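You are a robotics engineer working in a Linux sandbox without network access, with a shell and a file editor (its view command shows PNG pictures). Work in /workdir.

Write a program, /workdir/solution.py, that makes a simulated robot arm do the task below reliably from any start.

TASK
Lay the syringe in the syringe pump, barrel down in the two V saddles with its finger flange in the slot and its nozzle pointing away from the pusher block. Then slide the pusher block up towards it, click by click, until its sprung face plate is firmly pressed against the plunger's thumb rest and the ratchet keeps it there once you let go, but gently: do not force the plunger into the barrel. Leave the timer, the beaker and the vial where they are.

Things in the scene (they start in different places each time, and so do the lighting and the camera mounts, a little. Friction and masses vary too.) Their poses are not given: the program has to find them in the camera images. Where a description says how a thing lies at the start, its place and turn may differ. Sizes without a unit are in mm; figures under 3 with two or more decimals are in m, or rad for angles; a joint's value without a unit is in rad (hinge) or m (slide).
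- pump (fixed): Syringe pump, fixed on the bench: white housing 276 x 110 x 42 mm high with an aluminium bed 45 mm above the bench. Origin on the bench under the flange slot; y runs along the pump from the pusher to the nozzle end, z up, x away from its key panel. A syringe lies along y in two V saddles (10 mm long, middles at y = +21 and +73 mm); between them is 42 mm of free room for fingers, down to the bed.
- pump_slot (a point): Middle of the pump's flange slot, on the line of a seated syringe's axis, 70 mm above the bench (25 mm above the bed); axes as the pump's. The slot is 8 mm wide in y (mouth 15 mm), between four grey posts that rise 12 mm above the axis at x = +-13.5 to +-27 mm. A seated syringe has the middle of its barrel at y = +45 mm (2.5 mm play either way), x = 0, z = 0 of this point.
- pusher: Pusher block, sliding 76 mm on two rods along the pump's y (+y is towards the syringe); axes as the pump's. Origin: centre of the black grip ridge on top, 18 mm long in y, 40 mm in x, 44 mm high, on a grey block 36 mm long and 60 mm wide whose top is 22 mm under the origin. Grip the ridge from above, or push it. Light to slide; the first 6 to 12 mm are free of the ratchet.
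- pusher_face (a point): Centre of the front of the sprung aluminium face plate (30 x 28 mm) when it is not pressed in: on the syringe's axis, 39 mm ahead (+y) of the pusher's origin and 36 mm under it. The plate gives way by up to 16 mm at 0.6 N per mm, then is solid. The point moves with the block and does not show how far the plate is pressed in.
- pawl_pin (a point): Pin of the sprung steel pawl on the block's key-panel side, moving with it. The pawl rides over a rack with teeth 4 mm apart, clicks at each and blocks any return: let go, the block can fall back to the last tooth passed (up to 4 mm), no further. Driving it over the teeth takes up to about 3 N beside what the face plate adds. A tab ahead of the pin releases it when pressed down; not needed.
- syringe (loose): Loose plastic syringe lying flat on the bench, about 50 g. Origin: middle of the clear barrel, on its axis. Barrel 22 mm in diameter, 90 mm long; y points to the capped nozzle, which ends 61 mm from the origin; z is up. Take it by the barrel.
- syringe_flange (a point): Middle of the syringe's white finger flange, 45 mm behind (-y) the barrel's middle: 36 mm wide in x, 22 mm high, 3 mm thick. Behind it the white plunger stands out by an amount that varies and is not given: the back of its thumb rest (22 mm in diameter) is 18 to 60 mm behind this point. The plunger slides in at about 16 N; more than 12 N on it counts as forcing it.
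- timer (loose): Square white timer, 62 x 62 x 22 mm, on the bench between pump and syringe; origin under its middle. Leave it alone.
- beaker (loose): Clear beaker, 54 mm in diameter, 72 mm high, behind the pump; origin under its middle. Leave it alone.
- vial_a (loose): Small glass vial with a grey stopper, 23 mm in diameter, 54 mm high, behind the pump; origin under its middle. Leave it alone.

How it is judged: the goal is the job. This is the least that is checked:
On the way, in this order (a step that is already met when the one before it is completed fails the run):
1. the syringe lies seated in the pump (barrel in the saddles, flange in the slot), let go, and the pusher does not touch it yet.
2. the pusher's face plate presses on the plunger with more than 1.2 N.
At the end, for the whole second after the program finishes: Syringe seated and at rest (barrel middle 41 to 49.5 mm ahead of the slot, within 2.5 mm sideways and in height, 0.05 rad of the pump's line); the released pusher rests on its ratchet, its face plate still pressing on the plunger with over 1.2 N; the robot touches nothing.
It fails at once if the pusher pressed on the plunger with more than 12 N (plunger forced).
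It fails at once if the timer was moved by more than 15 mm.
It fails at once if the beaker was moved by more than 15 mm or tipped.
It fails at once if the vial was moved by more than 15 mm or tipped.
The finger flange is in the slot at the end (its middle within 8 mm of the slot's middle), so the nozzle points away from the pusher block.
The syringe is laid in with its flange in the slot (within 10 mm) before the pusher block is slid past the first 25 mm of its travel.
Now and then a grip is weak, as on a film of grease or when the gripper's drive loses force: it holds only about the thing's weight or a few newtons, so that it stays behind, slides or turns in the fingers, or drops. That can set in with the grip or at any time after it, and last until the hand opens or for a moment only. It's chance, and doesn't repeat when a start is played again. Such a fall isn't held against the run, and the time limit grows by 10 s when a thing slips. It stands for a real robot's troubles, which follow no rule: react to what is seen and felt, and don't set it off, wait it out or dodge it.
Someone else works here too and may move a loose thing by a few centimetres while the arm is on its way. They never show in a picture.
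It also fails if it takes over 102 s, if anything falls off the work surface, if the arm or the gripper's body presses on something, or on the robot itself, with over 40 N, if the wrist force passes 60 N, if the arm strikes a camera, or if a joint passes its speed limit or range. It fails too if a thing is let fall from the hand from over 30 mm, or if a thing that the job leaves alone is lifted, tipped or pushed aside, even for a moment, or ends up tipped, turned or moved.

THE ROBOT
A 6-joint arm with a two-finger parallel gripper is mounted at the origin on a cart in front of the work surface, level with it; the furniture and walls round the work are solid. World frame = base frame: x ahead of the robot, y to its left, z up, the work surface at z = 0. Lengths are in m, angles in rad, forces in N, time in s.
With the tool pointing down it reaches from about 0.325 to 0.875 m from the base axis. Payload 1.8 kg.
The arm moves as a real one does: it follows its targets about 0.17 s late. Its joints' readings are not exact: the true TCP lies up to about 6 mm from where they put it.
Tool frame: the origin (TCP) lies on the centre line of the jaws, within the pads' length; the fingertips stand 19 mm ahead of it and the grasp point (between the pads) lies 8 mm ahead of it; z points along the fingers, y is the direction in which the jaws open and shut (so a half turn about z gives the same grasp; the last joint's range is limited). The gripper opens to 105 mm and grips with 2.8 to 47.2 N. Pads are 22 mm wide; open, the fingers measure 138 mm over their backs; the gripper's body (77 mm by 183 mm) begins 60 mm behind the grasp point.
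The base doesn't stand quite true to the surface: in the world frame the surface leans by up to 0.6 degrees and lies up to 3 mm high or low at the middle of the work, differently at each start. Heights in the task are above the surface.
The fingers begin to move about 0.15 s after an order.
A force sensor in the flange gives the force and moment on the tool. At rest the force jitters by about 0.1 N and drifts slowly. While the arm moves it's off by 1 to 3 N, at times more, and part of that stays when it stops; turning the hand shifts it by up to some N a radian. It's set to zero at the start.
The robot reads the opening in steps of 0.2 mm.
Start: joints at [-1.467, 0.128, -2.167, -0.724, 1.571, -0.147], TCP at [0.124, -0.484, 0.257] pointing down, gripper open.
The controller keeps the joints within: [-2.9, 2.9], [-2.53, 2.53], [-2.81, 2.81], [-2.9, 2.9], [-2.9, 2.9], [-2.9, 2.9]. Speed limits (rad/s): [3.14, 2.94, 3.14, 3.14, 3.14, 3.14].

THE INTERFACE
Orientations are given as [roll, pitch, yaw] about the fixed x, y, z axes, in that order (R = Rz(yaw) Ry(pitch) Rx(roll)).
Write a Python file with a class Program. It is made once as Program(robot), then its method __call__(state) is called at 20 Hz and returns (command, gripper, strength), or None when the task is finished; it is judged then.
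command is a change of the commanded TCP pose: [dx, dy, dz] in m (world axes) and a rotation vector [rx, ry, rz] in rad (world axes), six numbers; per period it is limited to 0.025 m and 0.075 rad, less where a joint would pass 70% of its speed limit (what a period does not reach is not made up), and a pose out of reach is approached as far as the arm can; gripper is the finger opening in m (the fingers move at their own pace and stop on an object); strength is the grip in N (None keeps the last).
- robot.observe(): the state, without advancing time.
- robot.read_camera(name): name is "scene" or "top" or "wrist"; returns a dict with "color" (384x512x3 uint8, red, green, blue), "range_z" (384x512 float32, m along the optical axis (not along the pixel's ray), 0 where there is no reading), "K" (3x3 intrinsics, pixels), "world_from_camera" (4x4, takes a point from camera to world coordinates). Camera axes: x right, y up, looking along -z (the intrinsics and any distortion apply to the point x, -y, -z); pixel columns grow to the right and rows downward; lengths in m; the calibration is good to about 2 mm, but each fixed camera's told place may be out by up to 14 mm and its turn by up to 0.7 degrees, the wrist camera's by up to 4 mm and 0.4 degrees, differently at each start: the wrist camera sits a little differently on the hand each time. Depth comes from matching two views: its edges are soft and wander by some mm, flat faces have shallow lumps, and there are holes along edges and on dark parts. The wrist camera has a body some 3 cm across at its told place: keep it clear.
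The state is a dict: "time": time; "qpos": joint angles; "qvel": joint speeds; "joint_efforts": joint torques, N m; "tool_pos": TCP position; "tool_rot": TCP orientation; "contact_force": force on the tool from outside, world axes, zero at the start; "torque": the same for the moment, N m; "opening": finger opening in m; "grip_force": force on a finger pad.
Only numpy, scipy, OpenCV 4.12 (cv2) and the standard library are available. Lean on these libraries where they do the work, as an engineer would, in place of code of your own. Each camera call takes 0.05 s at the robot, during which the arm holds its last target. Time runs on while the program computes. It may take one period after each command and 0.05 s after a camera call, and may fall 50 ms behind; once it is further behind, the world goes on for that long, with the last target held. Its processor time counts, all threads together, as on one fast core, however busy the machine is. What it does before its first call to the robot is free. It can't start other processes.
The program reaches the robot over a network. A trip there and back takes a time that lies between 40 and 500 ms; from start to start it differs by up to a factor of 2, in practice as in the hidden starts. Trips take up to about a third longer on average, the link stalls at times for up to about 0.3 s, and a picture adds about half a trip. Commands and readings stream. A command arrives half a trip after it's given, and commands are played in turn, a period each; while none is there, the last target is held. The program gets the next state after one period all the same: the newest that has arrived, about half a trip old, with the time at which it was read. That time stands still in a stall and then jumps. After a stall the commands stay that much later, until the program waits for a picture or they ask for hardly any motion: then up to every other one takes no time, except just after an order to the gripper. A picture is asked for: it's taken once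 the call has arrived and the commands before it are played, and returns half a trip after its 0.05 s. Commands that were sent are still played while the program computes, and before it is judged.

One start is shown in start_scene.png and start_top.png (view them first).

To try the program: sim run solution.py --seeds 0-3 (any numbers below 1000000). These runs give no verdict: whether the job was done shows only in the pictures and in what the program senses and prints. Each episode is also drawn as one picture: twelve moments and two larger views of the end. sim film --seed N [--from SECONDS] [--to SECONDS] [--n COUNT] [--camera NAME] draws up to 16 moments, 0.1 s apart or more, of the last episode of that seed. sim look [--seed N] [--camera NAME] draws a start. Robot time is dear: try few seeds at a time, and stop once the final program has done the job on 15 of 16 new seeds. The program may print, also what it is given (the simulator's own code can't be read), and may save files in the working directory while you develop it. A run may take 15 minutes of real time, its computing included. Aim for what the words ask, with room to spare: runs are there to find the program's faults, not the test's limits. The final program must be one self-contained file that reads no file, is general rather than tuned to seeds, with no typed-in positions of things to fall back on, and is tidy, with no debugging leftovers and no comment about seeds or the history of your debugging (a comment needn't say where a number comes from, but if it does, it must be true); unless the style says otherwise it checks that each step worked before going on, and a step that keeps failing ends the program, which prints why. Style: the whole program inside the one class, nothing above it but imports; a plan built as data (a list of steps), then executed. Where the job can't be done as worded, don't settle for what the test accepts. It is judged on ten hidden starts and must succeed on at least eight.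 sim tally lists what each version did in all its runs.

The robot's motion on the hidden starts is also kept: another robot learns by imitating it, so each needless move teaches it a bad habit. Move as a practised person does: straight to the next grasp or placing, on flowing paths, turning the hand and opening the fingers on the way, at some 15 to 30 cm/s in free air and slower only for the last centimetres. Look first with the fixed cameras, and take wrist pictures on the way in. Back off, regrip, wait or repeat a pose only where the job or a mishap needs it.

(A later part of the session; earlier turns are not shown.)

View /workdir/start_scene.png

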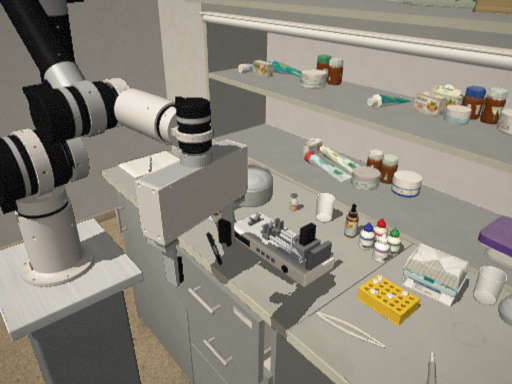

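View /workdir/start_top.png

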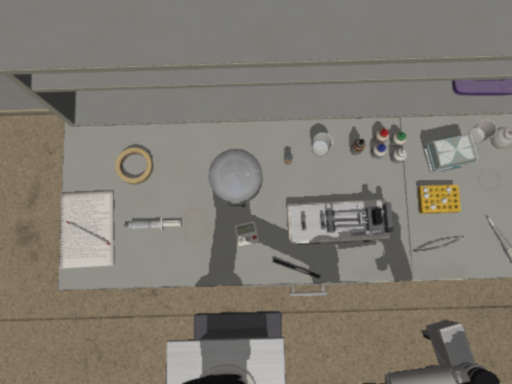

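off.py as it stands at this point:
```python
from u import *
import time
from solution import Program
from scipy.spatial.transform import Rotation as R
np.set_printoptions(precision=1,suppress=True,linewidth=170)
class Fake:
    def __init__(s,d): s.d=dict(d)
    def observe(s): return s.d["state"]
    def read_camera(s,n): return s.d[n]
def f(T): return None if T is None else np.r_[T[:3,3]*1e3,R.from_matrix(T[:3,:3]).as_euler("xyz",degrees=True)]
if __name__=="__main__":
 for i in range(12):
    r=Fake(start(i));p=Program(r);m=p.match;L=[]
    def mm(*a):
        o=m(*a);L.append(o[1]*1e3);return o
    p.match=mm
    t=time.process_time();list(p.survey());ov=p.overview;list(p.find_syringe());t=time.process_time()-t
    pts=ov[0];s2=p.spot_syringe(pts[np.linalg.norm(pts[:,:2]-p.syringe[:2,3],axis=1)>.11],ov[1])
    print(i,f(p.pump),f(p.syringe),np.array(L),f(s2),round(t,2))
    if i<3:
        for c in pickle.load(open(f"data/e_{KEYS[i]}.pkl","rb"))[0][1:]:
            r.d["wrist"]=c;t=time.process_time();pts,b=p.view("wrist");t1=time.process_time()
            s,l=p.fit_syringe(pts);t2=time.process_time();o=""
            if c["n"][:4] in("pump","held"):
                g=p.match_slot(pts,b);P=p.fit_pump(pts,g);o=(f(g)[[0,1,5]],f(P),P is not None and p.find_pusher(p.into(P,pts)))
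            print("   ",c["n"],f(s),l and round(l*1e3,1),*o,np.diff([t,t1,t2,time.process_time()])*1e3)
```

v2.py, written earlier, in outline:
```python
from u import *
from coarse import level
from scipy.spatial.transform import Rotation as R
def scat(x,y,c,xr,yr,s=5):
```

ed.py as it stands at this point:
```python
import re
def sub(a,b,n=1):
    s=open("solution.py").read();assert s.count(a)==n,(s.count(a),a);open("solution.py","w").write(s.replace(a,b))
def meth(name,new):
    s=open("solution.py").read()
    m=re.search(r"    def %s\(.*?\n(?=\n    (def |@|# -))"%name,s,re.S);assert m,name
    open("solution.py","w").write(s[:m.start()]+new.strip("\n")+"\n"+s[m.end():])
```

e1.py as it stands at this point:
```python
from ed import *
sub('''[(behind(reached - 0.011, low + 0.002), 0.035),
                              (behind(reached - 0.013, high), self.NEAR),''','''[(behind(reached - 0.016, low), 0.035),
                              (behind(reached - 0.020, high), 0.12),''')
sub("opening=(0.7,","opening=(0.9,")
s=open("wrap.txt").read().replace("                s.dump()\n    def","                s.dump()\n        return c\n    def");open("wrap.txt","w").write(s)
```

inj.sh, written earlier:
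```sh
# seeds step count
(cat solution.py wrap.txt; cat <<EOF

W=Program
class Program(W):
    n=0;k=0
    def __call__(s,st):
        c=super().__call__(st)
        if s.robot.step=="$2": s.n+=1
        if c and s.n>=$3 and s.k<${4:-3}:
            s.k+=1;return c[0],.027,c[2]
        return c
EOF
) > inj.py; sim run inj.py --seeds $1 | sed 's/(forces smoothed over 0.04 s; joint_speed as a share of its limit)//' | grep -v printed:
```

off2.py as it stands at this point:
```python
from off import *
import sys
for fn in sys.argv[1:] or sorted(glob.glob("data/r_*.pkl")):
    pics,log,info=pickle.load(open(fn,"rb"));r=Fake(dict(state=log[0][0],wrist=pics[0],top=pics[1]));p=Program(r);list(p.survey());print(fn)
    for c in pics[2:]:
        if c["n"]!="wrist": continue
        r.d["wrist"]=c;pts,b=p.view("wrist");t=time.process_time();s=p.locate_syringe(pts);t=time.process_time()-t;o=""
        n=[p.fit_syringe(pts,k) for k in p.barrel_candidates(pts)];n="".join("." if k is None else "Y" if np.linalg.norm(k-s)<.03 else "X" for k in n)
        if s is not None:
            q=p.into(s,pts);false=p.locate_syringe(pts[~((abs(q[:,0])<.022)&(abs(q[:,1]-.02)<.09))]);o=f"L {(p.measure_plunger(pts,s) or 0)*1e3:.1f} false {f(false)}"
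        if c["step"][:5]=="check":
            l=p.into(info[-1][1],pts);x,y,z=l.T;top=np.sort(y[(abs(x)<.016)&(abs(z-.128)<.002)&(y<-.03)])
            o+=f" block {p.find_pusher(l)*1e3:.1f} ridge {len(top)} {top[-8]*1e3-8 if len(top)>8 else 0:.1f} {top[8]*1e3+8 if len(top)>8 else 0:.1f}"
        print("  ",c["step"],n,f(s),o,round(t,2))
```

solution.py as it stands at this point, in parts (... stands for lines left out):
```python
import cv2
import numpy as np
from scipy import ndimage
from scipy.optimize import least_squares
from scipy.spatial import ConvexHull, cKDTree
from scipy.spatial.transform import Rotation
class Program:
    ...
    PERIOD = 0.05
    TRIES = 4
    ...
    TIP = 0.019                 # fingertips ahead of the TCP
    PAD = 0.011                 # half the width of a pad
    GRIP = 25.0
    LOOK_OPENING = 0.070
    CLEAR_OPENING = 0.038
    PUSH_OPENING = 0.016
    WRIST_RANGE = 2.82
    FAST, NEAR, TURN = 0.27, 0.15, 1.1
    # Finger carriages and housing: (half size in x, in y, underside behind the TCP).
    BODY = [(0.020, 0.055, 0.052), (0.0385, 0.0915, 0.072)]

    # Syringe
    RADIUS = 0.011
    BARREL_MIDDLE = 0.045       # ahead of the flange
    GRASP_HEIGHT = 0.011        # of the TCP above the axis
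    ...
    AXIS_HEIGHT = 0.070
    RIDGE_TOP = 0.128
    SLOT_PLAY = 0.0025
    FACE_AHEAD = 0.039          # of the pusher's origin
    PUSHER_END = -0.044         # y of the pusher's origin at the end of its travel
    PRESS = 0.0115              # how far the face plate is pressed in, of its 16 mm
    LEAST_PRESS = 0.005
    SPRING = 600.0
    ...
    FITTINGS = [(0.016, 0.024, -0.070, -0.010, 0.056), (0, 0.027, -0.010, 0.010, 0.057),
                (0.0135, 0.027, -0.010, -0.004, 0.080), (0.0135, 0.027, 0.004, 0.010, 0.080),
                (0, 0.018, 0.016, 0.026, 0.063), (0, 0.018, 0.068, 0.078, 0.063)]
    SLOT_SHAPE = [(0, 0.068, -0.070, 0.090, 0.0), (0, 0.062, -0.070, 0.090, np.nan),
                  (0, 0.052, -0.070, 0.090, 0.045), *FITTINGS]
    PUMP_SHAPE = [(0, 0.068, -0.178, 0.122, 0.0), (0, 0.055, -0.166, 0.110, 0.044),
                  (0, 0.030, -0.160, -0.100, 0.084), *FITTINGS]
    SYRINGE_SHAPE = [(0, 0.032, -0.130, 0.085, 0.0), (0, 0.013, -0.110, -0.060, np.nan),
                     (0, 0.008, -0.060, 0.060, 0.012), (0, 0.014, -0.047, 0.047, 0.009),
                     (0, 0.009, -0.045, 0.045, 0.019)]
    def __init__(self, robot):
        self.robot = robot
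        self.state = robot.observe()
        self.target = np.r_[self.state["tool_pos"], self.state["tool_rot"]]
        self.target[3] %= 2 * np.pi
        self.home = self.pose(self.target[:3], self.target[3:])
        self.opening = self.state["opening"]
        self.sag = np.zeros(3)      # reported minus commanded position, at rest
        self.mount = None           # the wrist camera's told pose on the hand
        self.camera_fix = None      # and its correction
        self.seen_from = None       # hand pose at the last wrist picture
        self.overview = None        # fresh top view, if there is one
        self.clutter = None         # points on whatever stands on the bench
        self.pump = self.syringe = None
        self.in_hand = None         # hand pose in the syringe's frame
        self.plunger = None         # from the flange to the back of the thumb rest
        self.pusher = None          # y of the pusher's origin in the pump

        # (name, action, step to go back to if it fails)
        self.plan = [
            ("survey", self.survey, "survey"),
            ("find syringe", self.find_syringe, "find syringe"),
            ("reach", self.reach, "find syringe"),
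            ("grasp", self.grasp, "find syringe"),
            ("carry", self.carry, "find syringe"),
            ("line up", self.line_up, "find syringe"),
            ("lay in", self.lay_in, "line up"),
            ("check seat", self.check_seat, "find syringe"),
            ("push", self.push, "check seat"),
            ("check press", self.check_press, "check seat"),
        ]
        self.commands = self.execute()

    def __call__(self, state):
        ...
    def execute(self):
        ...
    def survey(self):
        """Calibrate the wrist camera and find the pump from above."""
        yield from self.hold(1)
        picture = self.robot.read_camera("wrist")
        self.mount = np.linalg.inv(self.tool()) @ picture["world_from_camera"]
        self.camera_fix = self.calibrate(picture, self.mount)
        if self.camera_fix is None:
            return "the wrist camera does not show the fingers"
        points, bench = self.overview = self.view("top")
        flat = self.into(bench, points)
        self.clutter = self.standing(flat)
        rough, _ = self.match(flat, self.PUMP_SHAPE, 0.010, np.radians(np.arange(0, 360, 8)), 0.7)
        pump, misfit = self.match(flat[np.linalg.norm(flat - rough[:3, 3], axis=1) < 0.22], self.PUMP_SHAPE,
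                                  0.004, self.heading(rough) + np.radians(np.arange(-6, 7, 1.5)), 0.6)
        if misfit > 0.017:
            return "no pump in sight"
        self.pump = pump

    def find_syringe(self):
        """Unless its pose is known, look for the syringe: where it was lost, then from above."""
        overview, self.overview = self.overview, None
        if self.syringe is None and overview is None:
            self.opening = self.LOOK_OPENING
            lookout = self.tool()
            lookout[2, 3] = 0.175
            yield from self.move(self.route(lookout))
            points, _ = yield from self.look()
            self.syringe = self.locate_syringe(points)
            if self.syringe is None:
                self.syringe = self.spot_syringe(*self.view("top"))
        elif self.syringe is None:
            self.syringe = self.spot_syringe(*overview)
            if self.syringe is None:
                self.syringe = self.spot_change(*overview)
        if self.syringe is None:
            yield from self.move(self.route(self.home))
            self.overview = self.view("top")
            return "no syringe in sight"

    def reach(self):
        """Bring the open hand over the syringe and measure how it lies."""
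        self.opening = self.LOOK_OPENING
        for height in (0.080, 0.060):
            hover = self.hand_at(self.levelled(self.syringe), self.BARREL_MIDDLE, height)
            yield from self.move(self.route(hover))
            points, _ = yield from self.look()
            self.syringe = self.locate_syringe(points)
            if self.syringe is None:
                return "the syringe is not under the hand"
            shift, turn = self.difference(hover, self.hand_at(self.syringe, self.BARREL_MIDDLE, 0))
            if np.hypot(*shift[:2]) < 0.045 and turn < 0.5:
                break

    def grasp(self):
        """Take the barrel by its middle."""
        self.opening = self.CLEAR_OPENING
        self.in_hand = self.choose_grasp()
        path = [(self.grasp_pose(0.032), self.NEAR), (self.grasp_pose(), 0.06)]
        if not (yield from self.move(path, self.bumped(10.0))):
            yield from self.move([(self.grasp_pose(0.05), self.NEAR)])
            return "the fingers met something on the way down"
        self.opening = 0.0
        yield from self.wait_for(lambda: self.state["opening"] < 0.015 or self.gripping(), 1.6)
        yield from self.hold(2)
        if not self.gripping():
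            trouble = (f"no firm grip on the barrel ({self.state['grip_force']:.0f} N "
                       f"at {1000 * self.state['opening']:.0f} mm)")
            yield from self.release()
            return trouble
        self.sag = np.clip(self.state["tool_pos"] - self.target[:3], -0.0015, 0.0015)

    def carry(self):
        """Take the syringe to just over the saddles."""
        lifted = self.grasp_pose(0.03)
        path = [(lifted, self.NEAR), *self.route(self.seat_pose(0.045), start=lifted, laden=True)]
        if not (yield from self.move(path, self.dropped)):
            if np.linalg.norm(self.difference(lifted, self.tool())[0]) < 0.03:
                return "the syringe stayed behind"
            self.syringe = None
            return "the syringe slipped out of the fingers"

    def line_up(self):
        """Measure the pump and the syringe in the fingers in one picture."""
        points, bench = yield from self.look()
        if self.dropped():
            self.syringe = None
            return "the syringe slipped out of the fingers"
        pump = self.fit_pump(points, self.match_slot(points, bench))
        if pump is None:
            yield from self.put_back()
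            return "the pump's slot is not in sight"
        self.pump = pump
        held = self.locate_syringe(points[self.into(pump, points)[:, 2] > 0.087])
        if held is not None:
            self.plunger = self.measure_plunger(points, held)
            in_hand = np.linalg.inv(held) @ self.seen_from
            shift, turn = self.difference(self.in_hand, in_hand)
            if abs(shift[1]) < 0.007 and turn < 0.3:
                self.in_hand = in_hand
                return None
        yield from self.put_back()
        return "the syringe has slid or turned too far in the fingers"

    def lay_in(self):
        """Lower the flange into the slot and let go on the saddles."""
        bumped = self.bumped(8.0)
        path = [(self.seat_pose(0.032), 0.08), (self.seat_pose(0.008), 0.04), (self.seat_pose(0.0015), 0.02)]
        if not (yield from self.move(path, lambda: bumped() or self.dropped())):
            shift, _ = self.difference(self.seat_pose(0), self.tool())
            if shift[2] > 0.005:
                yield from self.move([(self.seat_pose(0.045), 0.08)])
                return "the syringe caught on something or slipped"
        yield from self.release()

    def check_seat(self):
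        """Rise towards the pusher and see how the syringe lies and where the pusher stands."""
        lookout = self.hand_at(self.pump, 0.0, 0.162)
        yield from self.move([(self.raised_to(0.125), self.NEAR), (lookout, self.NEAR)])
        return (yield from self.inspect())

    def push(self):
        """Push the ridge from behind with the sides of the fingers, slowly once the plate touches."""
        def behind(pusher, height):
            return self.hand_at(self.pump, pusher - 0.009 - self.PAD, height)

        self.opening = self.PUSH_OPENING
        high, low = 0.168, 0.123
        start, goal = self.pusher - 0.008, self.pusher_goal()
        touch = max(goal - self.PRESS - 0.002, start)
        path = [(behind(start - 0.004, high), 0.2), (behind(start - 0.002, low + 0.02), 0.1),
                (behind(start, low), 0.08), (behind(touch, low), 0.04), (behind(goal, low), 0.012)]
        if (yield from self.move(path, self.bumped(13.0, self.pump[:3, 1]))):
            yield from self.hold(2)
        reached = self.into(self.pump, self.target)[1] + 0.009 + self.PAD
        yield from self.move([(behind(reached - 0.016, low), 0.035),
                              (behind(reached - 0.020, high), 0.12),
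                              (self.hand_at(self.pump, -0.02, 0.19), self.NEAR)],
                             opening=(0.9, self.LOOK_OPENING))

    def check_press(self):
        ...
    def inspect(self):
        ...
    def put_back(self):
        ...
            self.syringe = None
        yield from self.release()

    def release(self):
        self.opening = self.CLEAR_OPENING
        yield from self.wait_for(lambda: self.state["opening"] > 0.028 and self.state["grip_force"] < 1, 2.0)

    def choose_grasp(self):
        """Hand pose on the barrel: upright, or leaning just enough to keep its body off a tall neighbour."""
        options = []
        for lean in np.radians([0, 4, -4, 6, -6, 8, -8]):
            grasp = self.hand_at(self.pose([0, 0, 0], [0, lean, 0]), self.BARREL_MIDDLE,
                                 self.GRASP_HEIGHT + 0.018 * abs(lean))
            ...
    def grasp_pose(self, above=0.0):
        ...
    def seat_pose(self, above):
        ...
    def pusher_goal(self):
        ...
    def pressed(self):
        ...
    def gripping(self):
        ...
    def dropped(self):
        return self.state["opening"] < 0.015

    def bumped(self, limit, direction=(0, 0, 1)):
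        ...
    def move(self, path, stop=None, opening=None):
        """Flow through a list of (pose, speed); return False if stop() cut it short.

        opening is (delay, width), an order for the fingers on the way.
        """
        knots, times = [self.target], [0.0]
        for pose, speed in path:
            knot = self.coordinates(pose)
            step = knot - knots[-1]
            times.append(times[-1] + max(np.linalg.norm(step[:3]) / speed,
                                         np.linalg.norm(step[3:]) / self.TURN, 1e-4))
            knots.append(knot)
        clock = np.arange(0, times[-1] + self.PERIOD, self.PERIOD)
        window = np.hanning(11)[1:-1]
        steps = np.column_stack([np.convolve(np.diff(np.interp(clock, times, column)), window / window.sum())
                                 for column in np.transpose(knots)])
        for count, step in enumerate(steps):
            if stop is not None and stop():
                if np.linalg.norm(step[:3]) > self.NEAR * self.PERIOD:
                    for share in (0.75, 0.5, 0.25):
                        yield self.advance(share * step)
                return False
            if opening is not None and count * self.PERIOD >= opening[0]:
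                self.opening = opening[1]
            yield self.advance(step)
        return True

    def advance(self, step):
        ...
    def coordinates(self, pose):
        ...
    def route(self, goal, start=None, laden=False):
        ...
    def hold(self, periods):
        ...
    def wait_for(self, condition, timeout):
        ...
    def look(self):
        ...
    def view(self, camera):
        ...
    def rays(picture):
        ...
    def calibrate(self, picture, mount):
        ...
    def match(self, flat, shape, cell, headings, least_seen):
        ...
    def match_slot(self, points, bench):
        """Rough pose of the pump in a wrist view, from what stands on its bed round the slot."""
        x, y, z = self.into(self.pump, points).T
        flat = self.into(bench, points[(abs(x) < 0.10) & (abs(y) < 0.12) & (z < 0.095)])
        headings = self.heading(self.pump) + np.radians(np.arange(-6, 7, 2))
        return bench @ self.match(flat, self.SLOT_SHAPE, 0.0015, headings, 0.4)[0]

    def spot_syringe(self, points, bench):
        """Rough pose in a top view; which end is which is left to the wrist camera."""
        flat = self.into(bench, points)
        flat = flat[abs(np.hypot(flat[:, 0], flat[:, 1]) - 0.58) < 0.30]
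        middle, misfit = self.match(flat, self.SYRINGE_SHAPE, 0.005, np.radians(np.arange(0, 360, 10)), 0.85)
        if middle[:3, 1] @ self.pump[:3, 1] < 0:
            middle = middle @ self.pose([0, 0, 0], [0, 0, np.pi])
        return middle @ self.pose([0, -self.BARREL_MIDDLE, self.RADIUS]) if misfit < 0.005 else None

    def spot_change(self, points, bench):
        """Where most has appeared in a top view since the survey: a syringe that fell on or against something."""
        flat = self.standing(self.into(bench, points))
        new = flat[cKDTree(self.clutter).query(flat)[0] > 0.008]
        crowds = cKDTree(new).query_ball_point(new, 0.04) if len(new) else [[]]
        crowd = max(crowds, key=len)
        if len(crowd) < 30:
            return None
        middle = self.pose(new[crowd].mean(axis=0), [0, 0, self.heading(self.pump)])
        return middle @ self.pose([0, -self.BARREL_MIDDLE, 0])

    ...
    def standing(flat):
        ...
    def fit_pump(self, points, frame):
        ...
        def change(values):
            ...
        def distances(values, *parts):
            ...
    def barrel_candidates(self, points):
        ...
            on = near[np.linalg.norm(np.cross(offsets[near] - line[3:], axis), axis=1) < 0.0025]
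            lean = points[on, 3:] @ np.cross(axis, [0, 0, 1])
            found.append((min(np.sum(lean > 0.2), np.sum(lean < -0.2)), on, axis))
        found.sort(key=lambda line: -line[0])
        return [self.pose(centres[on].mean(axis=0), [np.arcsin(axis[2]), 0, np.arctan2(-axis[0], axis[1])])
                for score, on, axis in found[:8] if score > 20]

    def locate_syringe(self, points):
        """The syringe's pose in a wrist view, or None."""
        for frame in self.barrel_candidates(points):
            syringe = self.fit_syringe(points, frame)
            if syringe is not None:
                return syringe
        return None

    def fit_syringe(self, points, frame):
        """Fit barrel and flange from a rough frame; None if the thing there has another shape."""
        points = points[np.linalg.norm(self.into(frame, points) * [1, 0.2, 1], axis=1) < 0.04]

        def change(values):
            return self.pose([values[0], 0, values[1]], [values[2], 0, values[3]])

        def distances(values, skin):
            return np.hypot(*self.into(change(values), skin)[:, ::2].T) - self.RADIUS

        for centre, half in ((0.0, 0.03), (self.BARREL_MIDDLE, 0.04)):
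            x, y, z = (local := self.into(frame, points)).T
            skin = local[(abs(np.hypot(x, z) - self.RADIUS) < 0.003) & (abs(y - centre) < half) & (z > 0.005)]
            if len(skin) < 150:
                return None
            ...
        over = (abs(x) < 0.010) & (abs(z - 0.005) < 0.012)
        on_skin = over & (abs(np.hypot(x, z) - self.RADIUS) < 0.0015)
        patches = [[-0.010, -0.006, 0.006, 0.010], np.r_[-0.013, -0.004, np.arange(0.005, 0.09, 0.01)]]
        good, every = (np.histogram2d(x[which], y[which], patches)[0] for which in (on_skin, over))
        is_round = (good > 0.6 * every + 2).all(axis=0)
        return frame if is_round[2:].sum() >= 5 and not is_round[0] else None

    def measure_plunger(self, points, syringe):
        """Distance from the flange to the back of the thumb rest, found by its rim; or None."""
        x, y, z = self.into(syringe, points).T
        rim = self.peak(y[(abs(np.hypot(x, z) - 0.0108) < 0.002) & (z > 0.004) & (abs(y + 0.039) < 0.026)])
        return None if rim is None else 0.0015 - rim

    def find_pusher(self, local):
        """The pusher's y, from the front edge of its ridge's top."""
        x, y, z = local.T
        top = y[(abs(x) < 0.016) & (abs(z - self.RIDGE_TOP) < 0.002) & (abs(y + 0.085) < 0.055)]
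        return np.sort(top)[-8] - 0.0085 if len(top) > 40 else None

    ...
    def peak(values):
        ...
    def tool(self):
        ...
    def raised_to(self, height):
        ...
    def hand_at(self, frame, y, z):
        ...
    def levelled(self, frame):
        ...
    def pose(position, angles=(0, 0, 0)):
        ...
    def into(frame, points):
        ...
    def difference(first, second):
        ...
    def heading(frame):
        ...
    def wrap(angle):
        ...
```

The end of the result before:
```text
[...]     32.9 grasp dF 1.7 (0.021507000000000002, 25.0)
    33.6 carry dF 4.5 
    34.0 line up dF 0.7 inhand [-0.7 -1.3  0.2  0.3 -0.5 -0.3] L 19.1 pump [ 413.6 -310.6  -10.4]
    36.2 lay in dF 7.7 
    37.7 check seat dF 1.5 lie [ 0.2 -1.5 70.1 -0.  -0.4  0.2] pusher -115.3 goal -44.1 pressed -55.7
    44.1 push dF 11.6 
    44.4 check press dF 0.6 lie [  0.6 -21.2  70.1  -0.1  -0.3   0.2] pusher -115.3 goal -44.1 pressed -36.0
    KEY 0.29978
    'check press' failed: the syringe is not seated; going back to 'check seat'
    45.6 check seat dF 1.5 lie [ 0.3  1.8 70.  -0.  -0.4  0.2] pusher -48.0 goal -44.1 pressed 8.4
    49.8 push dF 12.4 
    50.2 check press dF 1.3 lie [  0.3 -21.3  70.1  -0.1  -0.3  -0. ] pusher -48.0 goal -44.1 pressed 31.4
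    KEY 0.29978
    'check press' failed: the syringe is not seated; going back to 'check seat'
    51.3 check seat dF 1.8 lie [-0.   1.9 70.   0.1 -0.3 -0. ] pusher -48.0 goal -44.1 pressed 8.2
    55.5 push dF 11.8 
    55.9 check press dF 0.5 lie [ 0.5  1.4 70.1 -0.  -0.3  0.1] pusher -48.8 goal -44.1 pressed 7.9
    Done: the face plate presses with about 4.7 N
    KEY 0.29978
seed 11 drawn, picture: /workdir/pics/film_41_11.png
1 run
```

```bash
cd /workdir; mkdir -p keep; for k in 0.33143 0.30078 0.29978 0.31218 0.32067; do cp data/r_$k.pkl keep/i_$k.pkl; done; cat > v7.py <<'E'
from off import *
from v2 import scat,cm
rows=[]
for fn in ["keep/i_0.33143.pkl","keep/i_0.30078.pkl","keep/i_0.29978.pkl"]:
    pics,log,info=pickle.load(open(fn,"rb"));r=Fake(dict(state=log[0][0],wrist=pics[0],top=pics[1]));p=Program(r);list(p.survey());T=[]
    for c in pics[2:]:
        if c["n"]!="wrist" or len(T)==7: continue
        r.d["wrist"]=c;pts,b=p.view("wrist");s=p.locate_syringe(pts)
        q=np.zeros((1,3))
        if s is not None:
            q=p.into(s,pts)*1e3;q=q[(abs(q[:,1])<4)&(abs(q[:,0])<30)&(abs(q[:,2])<30)]
        im=scat(q[:,0],q[:,2],cm(q[:,1],-4,4),(-30,30),(-20,30),4);cv2.putText(im,c["step"],(30,30),0,.5,(255,255,255))
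        T.append(np.vstack([c["color"][80:320,150:390,::-1],im]))
    rows.append(np.hstack(T))
cv2.imwrite("a.png",np.vstack(rows))
E
python3 v7.py
```

View /workdir/a.png

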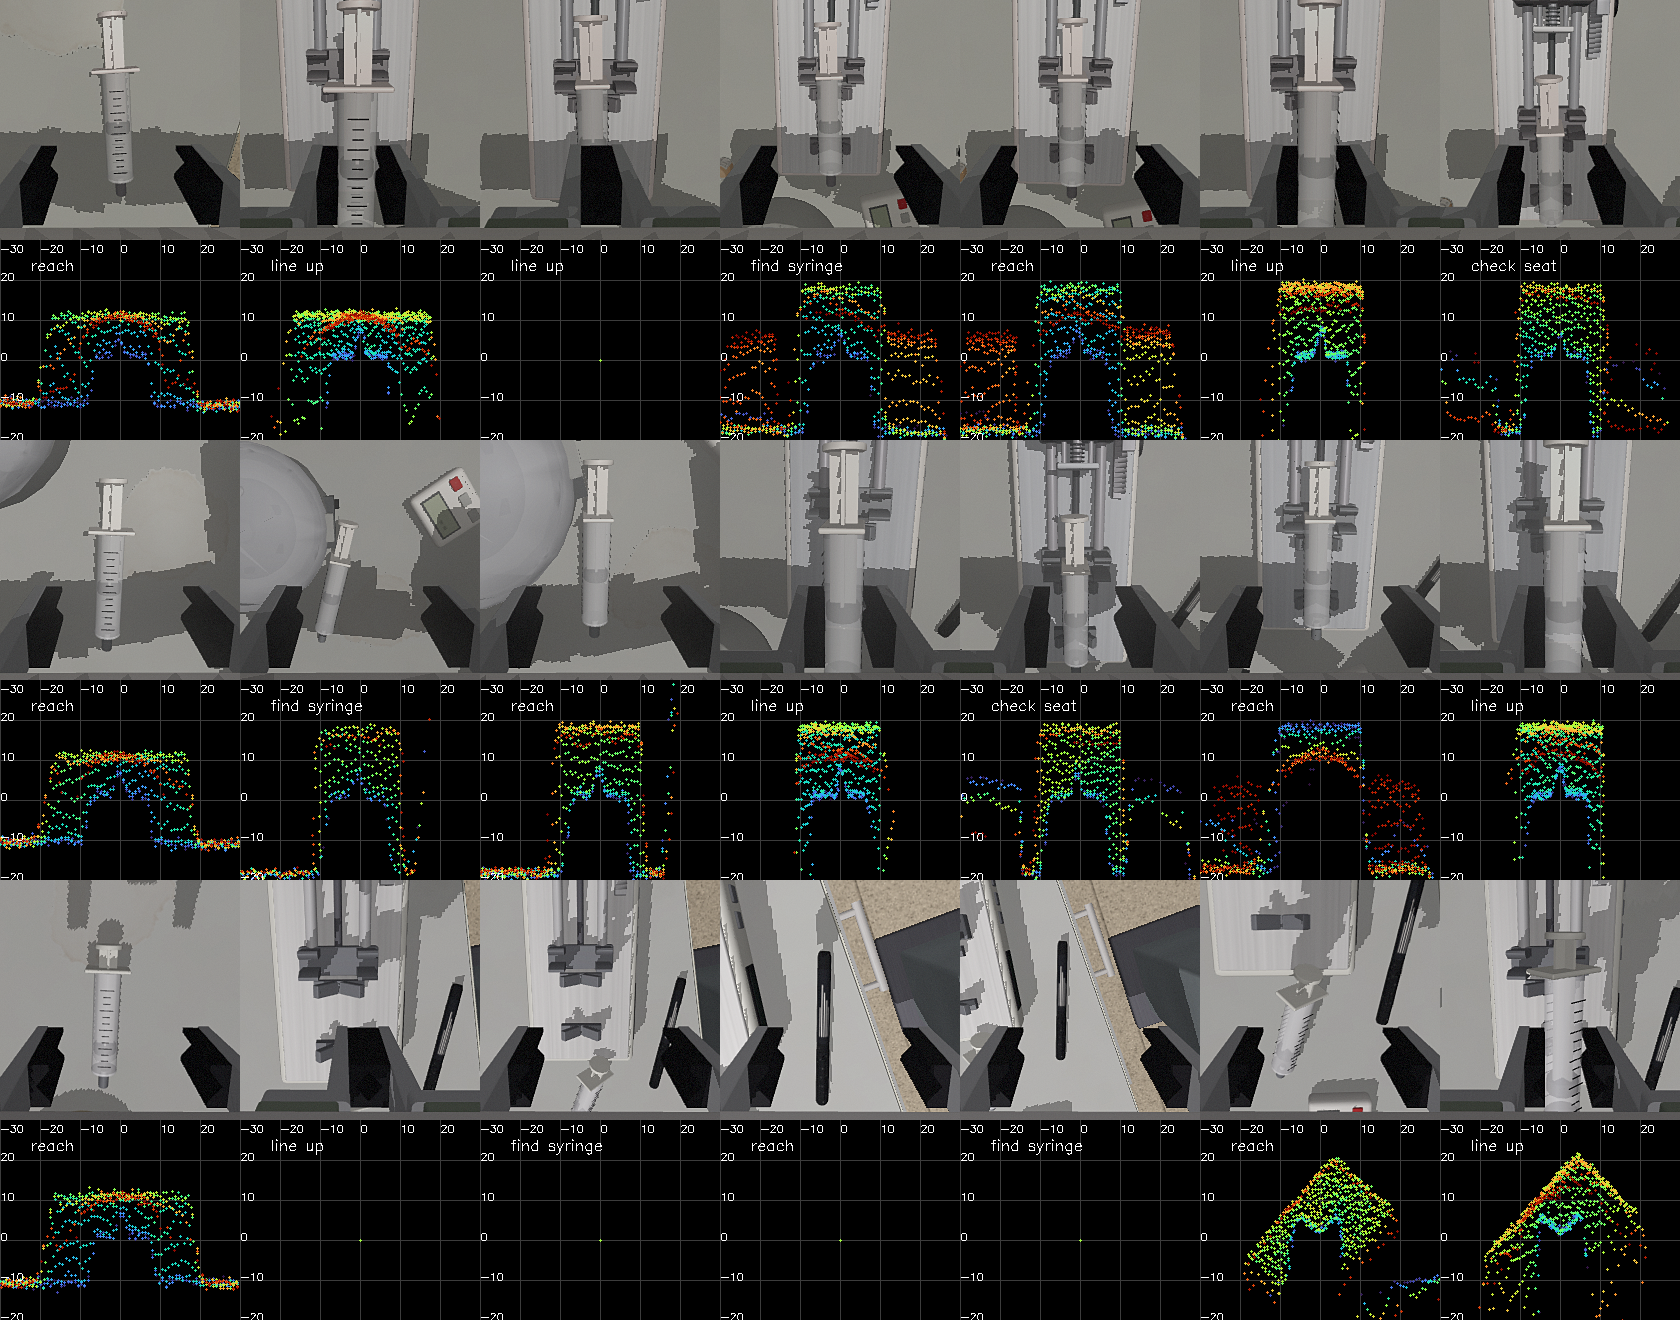

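```bash
cd /workdir; cat > e1.py <<'E'
from ed import *
meth("locate_syringe",'''
    def locate_syringe(self, points):
        """The syringe's pose in a wrist view, or None."""
        for rough in self.barrel_candidates(points):
            near = points[np.linalg.norm(self.into(rough, points) * [1, 0.2, 1], axis=1) < 0.04]
            barrel = self.fit_barrel(near, rough, -0.03, 0.03)
            if barrel is None:
                continue
            # The flange's square shoulders stand out of the round barrel.
            x, y, z = self.into(barrel, near).T
            shoulders = (np.hypot(x, z) > 0.0125) & (abs(x) < 0.0125) & (abs(z - 0.009) < 0.004)
            for flange in self.peaks(y[shoulders & (abs(y) > 0.014) & (abs(y) < 0.075)], 3):
                frame = barrel @ self.pose([0, flange, 0], [0, 0, np.pi if flange > 0 else 0])
                frame = self.fit_barrel(near, frame, 0.005, 0.085)
                if frame is not None and self.looks_like_barrel(local := self.into(frame, near)):
                    return frame @ self.rolled(self.flange_roll(local))
        return None
''')
meth("fit_syringe",'''
    def fit_barrel(self, points, frame, y_from, y_to):
        """Move a frame onto the axis of the cylinder that best fits the points round it."""
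        def change(values):
            return self.pose([values[0], 0, values[1]], [values[2], 0, values[3]])

        def distances(values):
            return np.hypot(*self.into(change(values), skin)[:, ::2].T) - self.RADIUS

        x, y, z = (local := self.into(frame, points)).T
        skin = local[(abs(np.hypot(x, z) - self.RADIUS) < 0.003) & (y > y_from) & (y < y_to) & (z > 0.005)]
        if len(skin) < 150:
            return None
        fit = least_squares(distances, np.zeros(4), loss="soft_l1", f_scale=0.001,
                            x_scale=[0.001, 0.001, 0.03, 0.03], ftol=1e-4, max_nfev=15)
        return frame @ change(fit.x)

    def looks_like_barrel(self, local):
        """Whether points are round on both sides from the flange on, but not behind it or past the end."""
        x, y, z = local.T
        over = (abs(x) < 0.010) & (abs(z - 0.005) < 0.012)
        on_skin = over & (abs(np.hypot(x, z) - self.RADIUS) < 0.0015)
        patches = [[-0.010, -0.006, 0.006, 0.010], np.r_[-0.013, -0.004, np.arange(0.005, 0.11, 0.01)]]
        good, every = (np.histogram2d(x[which], y[which], patches)[0] for which in (on_skin, over))
        behind, _, *along, beyond = (good > 0.6 * every + 2).all(axis=0)
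        return along[1] and sum(along) >= 5 and not behind and not beyond

    @staticmethod
    def flange_roll(local):
        """How far the flange is turned about the axis, from its upper outline; 0 if it lies flat."""
        x, y, z = local.T
        columns = np.arange(-0.009, 0.0091, 0.002)
        plate = (abs(y) < 0.003) & (z < 0.023)
        outline = [z[plate & (abs(x - column) < 0.001)].max(initial=0) - 0.001 for column in columns]
        rolls = np.radians(np.arange(-89.5, 90))[:, None]
        model = np.minimum((0.011 - columns * np.sin(rolls)) / np.cos(rolls),
                           (0.018 * np.sign(rolls) + columns * np.cos(rolls)) / np.sin(rolls))
        roll = rolls[abs(model - outline).sum(axis=1).argmin(), 0]
        return roll if abs(roll) > np.radians(7) else 0.0
''')
meth("measure_plunger",'''
    def measure_plunger(self, points, syringe):
        """Distance from the flange to the back of the thumb rest, found by its rim; or None."""
        x, y, z = self.into(syringe @ self.rolled(-self.roll(syringe)), points).T
        rim = self.peaks(y[(abs(np.hypot(x, z) - 0.0108) < 0.002) & (z > 0.004) & (abs(y + 0.039) < 0.026)], 1)
        return 0.0015 - rim[0] if rim else None
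''')
meth("peak",'''
    def peaks(values, most):
        """Middles of the densest 4 mm clusters of values, the densest first."""
        found = []
        while len(values) and len(found) < most:
            close = abs(values[:, None] - values) < 0.002
            cluster = values[close[close.sum(axis=1).argmax()]]
            if len(cluster) < 6:
                break
            found.append(float(cluster.mean()))
            values = values[abs(values - found[-1]) > 0.008]
        return found
''')
meth("find_syringe",'''
    def find_syringe(self):
        """Unless its pose is known, look for the syringe: where it was lost, then from above."""
        if self.syringe is None:
            self.opening = self.LOOK_OPENING
            yield from self.move(self.route(self.pose([*self.state["tool_pos"][:2], 0.18],
                                                      [np.pi, 0, self.target[5]])))
            points, _ = yield from self.look()
            self.syringe = self.locate_syringe(points)
        if self.syringe is None:
            self.syringe = self.spot_change(*self.view("top"))
        if self.syringe is None:
            yield from self.move(self.route(self.home))
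            overview = self.view("top")
            self.syringe = self.spot_syringe(*overview, 0.0042)
            if self.syringe is None:
                self.syringe = self.spot_change(*overview)
        if self.syringe is None:
            return "no syringe in sight"
''')
sub("        self.overview = None        # fresh top view, if there is one\n","        self.scene = None           # search tree of the first top view\n")
sub("points, bench = self.overview = self.view","points, bench = self.view")
sub("        self.clutter = self.standing(flat)\n","        self.scene, self.clutter = cKDTree(flat), self.standing(flat)\n")
sub('''            return "no pump in sight"
        self.pump = pump
''','''            return "no pump in sight"
        self.pump = pump
        self.syringe = self.spot_syringe(points, bench, 0.0055)
        if self.syringe is None:
            return "no syringe in sight"
''')
sub("and find the pump from above","and find the pump and the syringe from above")
sub("def spot_syringe(self, points, bench):","def spot_syringe(self, points, bench, tolerance):")
sub("if misfit < 0.005 else","if misfit < tolerance else")
sub("cKDTree(self.clutter).query(flat)[0] > 0.008","self.scene.query(flat)[0] > 0.009")
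sub("hover = self.hand_at(self.levelled(self.syringe), self.BARREL_MIDDLE, height)","hover = self.over_syringe(height)")
sub("self.difference(hover, self.hand_at(self.syringe, self.BARREL_MIDDLE, 0))","self.difference(hover, self.over_syringe(height))")
meth("choose_grasp",'''
    def over_syringe(self, height):
        return self.hand_at(self.levelled(self.syringe @ self.pose([0, self.BARREL_MIDDLE, 0])), 0, height)

    def choose_grasp(self):
        """Hand pose on the barrel.

        In the saddles the hand leans with a turned flange, to turn it back. Elsewhere it
        is upright, or leans just enough to keep its body off a tall neighbour.
        """
        roll = self.roll(self.syringe)
        x, y, _ = self.into(self.pump, self.over_syringe(0)[:3, 3])
        if abs(x) < 0.008 and abs(y - self.BARREL_MIDDLE) < 0.010:
            lean = np.clip(roll, -self.SADDLE_LEAN, self.SADDLE_LEAN)
            return self.hand_at(self.rolled(lean - roll), self.BARREL_MIDDLE, self.GRASP_HEIGHT)
        options = []
        for lean in self.BENCH_LEAN * np.array([0, 0.5, -0.5, 0.75, -0.75, 1, -1]):
            grasp = self.hand_at(self.rolled(lean - roll), self.BARREL_MIDDLE, self.GRASP_HEIGHT + 0.018 * abs(lean))
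            x, y, z = self.into(self.syringe @ grasp, self.clutter).T
            room = min(z[(abs(x) < wide + 0.018) & (abs(y) < long + 0.018)].min(initial=1) + behind
                       for wide, long, behind in self.BODY)
            options.append((min(room, 0.004), grasp))
        return max(options, key=lambda option: option[0])[1]
''')
meth("grasp_pose",'''
    def grasp_pose(self, back=0.0):
        return self.syringe @ self.in_hand @ self.pose([0, 0, -back])
''')
meth("seat_pose",'''
    def seat_pose(self, above, most_lean=SADDLE_LEAN):
        """Hand pose that holds the syringe over its seat, the flange as flat as the hand's lean allows.

        A flange that stays turned stands on the slot's floor and tilts the barrel about the far saddle.
        """
        lean = self.lean(self.in_hand)
        roll = np.clip(lean, -most_lean, most_lean) - lean
        rise = max(0.018 * abs(np.sin(roll)) + 0.011 * abs(np.cos(roll)) - 0.013, 0)
        seat = self.pose([0, 0, self.AXIS_HEIGHT + rise + above], [-rise / 0.073, 0, 0])
        return self.pump @ seat @ self.rolled(roll) @ self.in_hand

    def hover_pose(self):
        lean = np.clip(self.lean(self.in_hand), -self.BENCH_LEAN, self.BENCH_LEAN)
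        over_seat = self.pump @ self.pose([0, 0, self.AXIS_HEIGHT + 0.045]) @ self.rolled(lean)
        return self.hand_at(over_seat, self.BARREL_MIDDLE, self.GRASP_HEIGHT)
''')
sub("lifted = self.grasp_pose(0.03)","lifted = self.pose([0, 0, 0.03]) @ self.grasp_pose()")
sub("self.route(self.seat_pose(0.045), start","self.route(self.hover_pose(), start")
sub('''            in_hand = np.linalg.inv(held) @ self.seen_from
            shift, turn = self.difference(self.in_hand, in_hand)
            if abs(shift[1]) < 0.007 and turn < 0.3:
                self.in_hand = in_hand
''','''            in_hand = np.linalg.inv(held) @ self.seen_from
            if abs(in_hand[1, 3] - self.BARREL_MIDDLE) < 0.007 and -in_hand[1, 0] > np.cos(0.3):
                self.in_hand = self.rolled(np.pi if in_hand[2, 2] > 0 else 0) @ in_hand
''')
sub('''                yield from self.move([(self.seat_pose(0.045), 0.08)])
                return "the syringe caught on something or slipped"
''','''                yield from self.move([(self.seat_pose(0.035), self.NEAR), (self.hover_pose(), self.NEAR)])
                if not self.dropped():
                    return "the syringe caught on something"
''')
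sub('''        return self.state["opening"] < 0.015
''','''        return self.state["opening"] < 0.018
''')
sub('lambda: self.state["opening"] < 0.015 or self.gripping()','lambda: self.dropped() or self.gripping()')
sub('''        yield from self.move([(self.raised_to(0.125), self.NEAR), (lookout, self.NEAR)])''','''        clear = self.pose(self.target[:3] + self.sag, self.target[3:]) @ self.pose([0, 0, -0.04])
        yield from self.move([(clear, self.NEAR), (lookout, self.NEAR)])''')
meth("raised_to",'''
    def rolled(self, angle):
        return self.pose([0, 0, 0], [0, angle, 0])

    @staticmethod
    def roll(frame):
        """Turn of a frame about its own y, away from x being level."""
        return np.arctan2(-frame[2, 0], frame[2, 2])

    @staticmethod
    def lean(hand):
        """Turn of the hand about y, away from pointing down."""
        return np.arctan2(-hand[0, 2], -hand[2, 2])
''')
sub("    FAST, NEAR, TURN = 0.27, 0.15, 1.1\n","""    FAST, NEAR = 0.27, 0.15     # m/s
    TURN = (0.4, 0.4, 1.1)      # rad/s in roll, pitch and yaw
    BENCH_LEAN = np.radians(8)      # about the barrel, before a fingertip meets the bench
    SADDLE_LEAN = np.radians(25)    # or the pump's bed
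""")
sub("np.linalg.norm(step[3:]) / self.TURN","np.linalg.norm(step[3:] / self.TURN)")
sub('''        self.opening = self.PUSH_OPENING
''','''        if self.pressed() >= self.LEAST_PRESS:
            return
        self.opening = self.PUSH_OPENING
''')
sub("TRIES = 4","TRIES = 5")
sub("if np.linalg.norm(self.difference(lifted, self.tool())[0]) < 0.03:","if np.linalg.norm(self.difference(lifted, self.tool())[0]) < 0.04:")
E
python3 e1.py; cat > off2.py <<'E'
from off import *
import sys
for fn in sys.argv[1:]:
    pics,log,info=pickle.load(open(fn,"rb"));r=Fake(dict(state=log[0][0],wrist=pics[0],top=pics[1]));p=Program(r);list(p.survey());print(fn[5:],end=": ")
    for c in pics[2:]:
        r.d[c["n"]]=c
        if c["n"]!="wrist": print("TOP",f(p.spot_change(*p.view("top"))),end=" | ");continue
        pts,b=p.view("wrist");s=p.locate_syringe(pts);o="None"
        if s is not None:
            q=p.into(s,pts);false=p.locate_syringe(pts[~((np.hypot(q[:,0],q[:,2])<.025)&(abs(q[:,1]-.02)<.09))])
            o=f"r{np.degrees(p.roll(s)):.0f} L{(p.measure_plunger(pts,s) or 0)*1e3:.1f}"+("" if false is None else " FALSE")
            if c["step"][:5]=="check": o+=" y%.1f"%(p.into(info[-1][1],s[:3,3])[1]*1e3)
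        print(c["step"][-5:],o,end=" | ")
    print()
E
OMP_NUM_THREADS=1 OPENBLAS_NUM_THREADS=1 python3 off2.py data/r_*.pkl
```

```text
r_0.29970.pkl: reach r-0 L22.0 | ne up r-0 L21.6 |  seat r-0 L22.2 y-0.4 | press r-0 L21.7 y2.0 | 
r_0.29978.pkl: reach r0 L20.1 | ne up None | ringe None | TOP [ 413.4 -206.3   34.6    0.     0.   -11. ] | TOP [ 410.1 -207.9   36.3    0.     0.   -11. ] | reach None | ringe None | TOP [ 410.4 -209.    36.9    0.     0.   -11. ] | TOP [ 411.1 -207.8   35.2    0.     0.   -11. ] | reach r-49 L19.5 | ne up r-49 L19.2 |  seat r-42 L19.1 y-0.2 | reach r-37 L19.1 | ne up r-38 L19.1 |  seat r0 L20.2 y-1.7 | press r0 L24.9 y1.1 |  seat r-0 L19.5 y1.5 | press r0 L19.1 y1.3 |  seat r0 L19.3 y1.6 | press r-0 L19.3 y1.4 | 
r_0.30078.pkl: reach r0 L40.0 | ringe r83 L40.1 | reach r-89 L38.8 | ne up r88 L39.9 |  seat r90 L39.8 y-3.1 | reach r89 L42.9 | ne up r-89 L39.4 |  seat r90 L39.9 y-1.6 | reach r-87 L42.8 | ne up r90 L39.1 |  seat r-89 L39.0 y-1.5 | reach r89 L43.3 | ne up r89 L39.1 |  seat r81 L44.2 y3.2 | 
r_0.30886.pkl: reach r-0 L57.5 | ne up r0 L57.0 |  seat r-0 L57.3 y-0.7 | press r-0 L57.8 y1.7 | 
r_0.31218.pkl: reach r-0 L54.7 | ringe r-14 L54.6 | reach r-17 L54.5 | ne up r-17 L54.5 |  seat r0 L55.1 y0.2 | press r0 L54.5 y2.0 | 
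r_0.31862.pkl: reach r-0 L47.9 | carry r-0 L47.6 |  seat r-0 L47.5 y-2.2 | press r-0 L48.0 y1.9 | 
r_0.32067.pkl: reach r0 L26.2 | ringe r-0 L27.1 | reach r0 L25.9 FALSE | ne up r-0 L25.7 |  seat r-0 L26.3 y-1.4 | press r0 L26.2 y2.2 | 
r_0.32073.pkl: reach r0 L58.3 | ne up r-0 L57.7 |  seat r-0 L57.8 y-0.1 | press r0 L58.7 y1.9 | 
r_0.32144.pkl: reach r0 L28.6 | carry r0 L28.3 |  seat r0 L28.5 y-3.2 | press r0 L27.9 y1.4 | 
r_0.32292.pkl: reach r0 L30.5 | ringe r-0 L31.0 | reach r0 L30.8 | ne up r0 L30.6 |  seat r0 L31.1 y-0.6 | press r0 L30.7 y2.1 | 
r_0.33143.pkl: reach r-0 L41.3 | ne up r0 L41.1 | ne up None | ringe r-90 L41.3 | reach r-88 L42.0 | ne up r-88 L40.0 |  seat r-89 L41.1 y-0.8 | reach r-88 L40.9 | ne up r88 L40.0 |  seat r90 L40.9 y-0.7 | reach r-83 L41.5 | ne up r-89 L40.3 |  seat r-88 L40.8 y-1.2 | reach r88 L43.0 | ne up None | ringe r-83 L40.8 | reach r82 L44.5 | ne up r-89 L40.0 |  seat r-88 L40.8 y-1.4 | 
r_0.33819.pkl: reach r-0 L36.2 | carry r0 L36.2 |  seat r-0 L36.7 y-3.0 | press r0 L35.8 y1.8 | 
r_0.33927.pkl: reach r-0 L36.3 | carry r0 L36.1 |  seat r0 L36.2 y-3.1 | press r-0 L41.3 y1.4 |  seat r0 L36.3 y1.8 | press r-0 L35.3 y1.1 | 
r_0.33974.pkl: reach r-0 L22.5 | ne up r-0 L22.5 |  seat r-0 L23.4 y-0.6 | press r0 L21.9 y1.8 | 
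r_0.34034.pkl: reach r-0 L21.5 | ne up r0 L21.1 |  seat r-0 L21.2 y0.0 | press r-0 L21.0 y2.0 |
```

```bash
cd /workdir; cat > e1.py <<'E'
from ed import *
s=open("solution.py").read()
sub('''    def grasp_pose(self, back=0.0):
        return self.syringe @ self.in_hand @ self.pose([0, 0, -back])
''','''    def grasp_pose(self, back=0.0):
        return self.picked_at @ self.pose([0, 0, -back])
''')
sub("        self.in_hand = self.choose_grasp()\n","        self.in_hand = self.choose_grasp()\n        self.picked_at = self.syringe @ self.in_hand\n")
sub("        self.plunger = None  ","        self.picked_at = None       # hand pose at the last grasp\n        self.plunger = None  ")
E
python3 e1.py; cat > v8.py <<'E'
from off import *
pics,log,info=pickle.load(open("keep/i_0.32067.pkl","rb"));r=Fake(dict(state=log[0][0],wrist=pics[0],top=pics[1]));p=Program(r);list(p.survey())
r.d["wrist"]=pics[4];pts,b=p.view("wrist");s=p.locate_syringe(pts);q=p.into(s,pts)
k=p.locate_syringe(pts[~((np.hypot(q[:,0],q[:,2])<.025)&(abs(q[:,1]-.02)<.09))]);print(f(s),f(k))
if k is not None: print(f(np.linalg.inv(s)@k),p.looks_like_barrel(p.into(k,pts)),p.measure_plunger(pts,k))
cv2.imwrite("a.png",pics[4]["color"][...,::-1])
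E
python3 v8.py
```

View /workdir/a.png

```text
[450.2   8.3  25.5  -9.2   0.1   3.8] [414.3 -13.   10.7  -1.1   0.1 174.4]
[-37.2 -16.2 -17.6 -10.2  -1.3 170.7] True None
```

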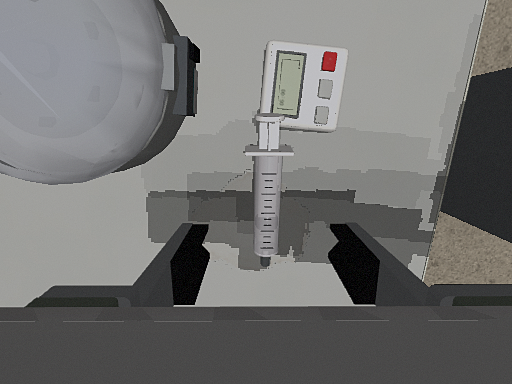

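```bash
cd /workdir; cat > e1.py <<'E'
from ed import *
sub('''        return along[1] and sum(along) >= 5 and not behind and not beyond
''','''        beside = (abs(abs(x) - 0.018) < 0.005) & (abs(y - 0.05) < 0.035) & (abs(z - 0.010) < 0.003)
        return along[1] and sum(along) >= 5 and not behind and not beyond and beside.sum() < 0.2 * on_skin.sum()
''')
sub('"""Whether points are round on both sides from the flange on, but not behind it or past the end."""','"""Whether points form a free-standing round ridge from the flange on, no longer than the barrel."""')
E
python3 e1.py; OMP_NUM_THREADS=1 OPENBLAS_NUM_THREADS=1 python3 off2.py data/r_*.pkl | grep -oE "[a-z ]+ None|FALSE" | sort | uniq -c; (sh inj.sh 10 "lay in" 1;  sh inj.sh 14 carry 17; sh inj.sh 11 carry 38) | grep -v KEY
```

```text
      3  ne up None
      1  reach None
      2  ringe None
seed 10: ran (42.59 s, 1.71 s of it while the program computed)
  peaks : {'wrist_N': 13.54, 'joint_speed': 0.33}
    4.8 reach dF 1.6 [404.8 127.4  11.7   0.4  -0.   13.4]
    6.7 grasp dF 1.6 (0.021507000000000002, 25.0)
    8.9 carry dF 2.0 
    9.3 line up dF 1.3 inhand [ 0.2  0.3 -4.8  2.1  0.1 -0. ] L 40.8 pump [ 500.  -257.    -7.7]
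    11.4 lay in dF 1.3 
    12.8 check seat dF 1.3 lie [  2.4   0.3  75.4 -63.8  85.5 -62.2]
    'check seat' failed: the syringe is not seated; going back to 'find syringe'
    14.1 reach dF 1.2 [ 504.  -253.    72.6  -25.7  -81.7   20. ]
    16.8 grasp dF 3.0 (0.021507000000000002, 25.0)
    18.9 carry dF 5.5 
    19.3 line up dF 0.6 inhand [ -0.3  -3.9   0.6   0.2 -68.8  -0.7] L 40.6 pump [ 499.7 -256.7   -7.5]
    22.1 lay in dF 1.8 
    24.3 check seat dF 1.9 lie [  2.6  -0.9  76.2  -5.4 -32.9   4.7]
    'check seat' failed: the syringe is not seated; going back to 'find syringe'
    25.7 reach dF 1.3 [ 503.5 -257.1   73.6   -5.2  -36.4   -2.5]
    28.5 grasp dF 2.6 (0.021507000000000002, 25.0)
    30.6 carry dF 5.6 
    31.1 line up dF 1.4 inhand [-0.2 -0.4  0.5  0.1 -8.3 -0.6] L 41.0 pump [ 499.6 -256.8   -7.3]
    33.2 lay in dF 1.3 
    34.8 check seat dF 1.8 lie [ 0.  -0.3 69.8  0.1 -0.5 -0.3] pusher -112.9 goal -66.0 pressed -32.5
    40.6 push dF 13.7 
    41.1 check press dF 0.8 lie [ 0.1  1.6 69.7  0.2 -0.5 -0.3] pusher -68.5 goal -66.0 pressed 10.0
    Done: the face plate presses with about 6.0 N
seed 10 drawn, picture: /workdir/pics/film_42_10.png
1 run
seed 14: ran (40.88 s, 1.57 s of it while the program computed)
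  peaks : {'wrist_N': 13.74, 'joint_speed': 0.34}
    4.6 reach dF 2.2 [504.8  69.2   6.6  -0.2  -0.  -11.9]
    6.6 grasp dF 2.1 (0.021507000000000002, 25.0)
    8.2 carry dF 2.3 
    'carry' failed: the syringe slipped out of the fingers; going back to 'find syringe'
    11.1 reach dF 2.3 [507.7   5.2  13.7 -53.4  84.1 -67.7]
    13.2 grasp dF 2.0 (0.021507000000000002, 25.0)
    15.0 carry dF 3.8 
    15.5 line up dF 1.6 inhand [  0.2  -5.2  -2.4   0.4 -79.4  -0.3] L 39.0 pump [ 468.9 -246.1    8.5]
    19.0 lay in dF 1.4 
    21.3 check seat dF 1.8 lie [  0.9  -1.6  78.2 -12.6 -61.7  11.9]
    'check seat' failed: the syringe is not seated; going back to 'find syringe'
    22.6 reach dF 1.4 [ 469.3 -246.8   74.3  -10.7  -57.    18. ]
    25.3 grasp dF 2.3 (0.021507000000000002, 25.0)
    27.4 carry dF 4.9 
    27.8 line up dF 0.9 inhand [ -0.1   2.1   0.7   0.1 -34.3  -0.3] L 39.2 pump [ 468.5 -246.2    8.7]
    30.7 lay in dF 1.5 
    33.0 check seat dF 2.1 lie [ 0.2  0.6 70.   0.1  0.2  0.1] pusher -115.6 goal -64.2 pressed -38.0
    38.9 push dF 15.0 
    39.4 check press dF 1.4 lie [ 0.8  1.7 69.9  0.2  0.2  0.6] pusher -68.7 goal -64.2 pressed 7.7
    Done: the face plate presses with about 4.6 N
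seed 14 drawn, picture: /workdir/pics/film_43_14.png
1 run
seed 11: ran (27.45 s, 1.14 s of it while the program computed)
  peaks : {'wrist_N': 11.52, 'joint_speed': 0.4}
    4.6 reach dF 3.2 [493.1 122.6   3.9  -0.    0.  -42.1]
    6.5 grasp dF 1.9 (0.021507000000000002, 24.9)
    8.9 carry dF 3.1 
    9.3 line up dF 1.6 inhand [-0.  0.  0. -0.  0. -0.] L 0.0 pump [ 399.2 -313.7  -11. ]
    'line up' failed: the syringe slipped out of the fingers; going back to 'find syringe'
    12.0 reach dF 1.9 [ 397.8 -166.2    5.     0.2    0.   -35. ]
    13.9 grasp dF 1.6 (0.021507000000000002, 25.0)
    15.1 carry dF 3.7 
    15.7 line up dF 1.4 inhand [-0.2  0.1  0.3  0.1  0.3  0.2] L 19.8 pump [ 413.9 -310.1  -10.6]
    17.9 lay in dF 1.5 
    19.3 check seat dF 2.1 lie [ 0.3 -0.3 70.   0.  -0.4  0.2] pusher -115.1 goal -44.8 pressed -56.0
    25.6 push dF 12.5 
    26.0 check press dF 1.0 lie [ 0.2  1.5 70.  -0.  -0.4  0. ] pusher -48.3 goal -44.8 pressed 9.0
    Done: the face plate presses with about 5.4 N
seed 11 drawn, picture: /workdir/pics/film_44_11.png
1 run
```

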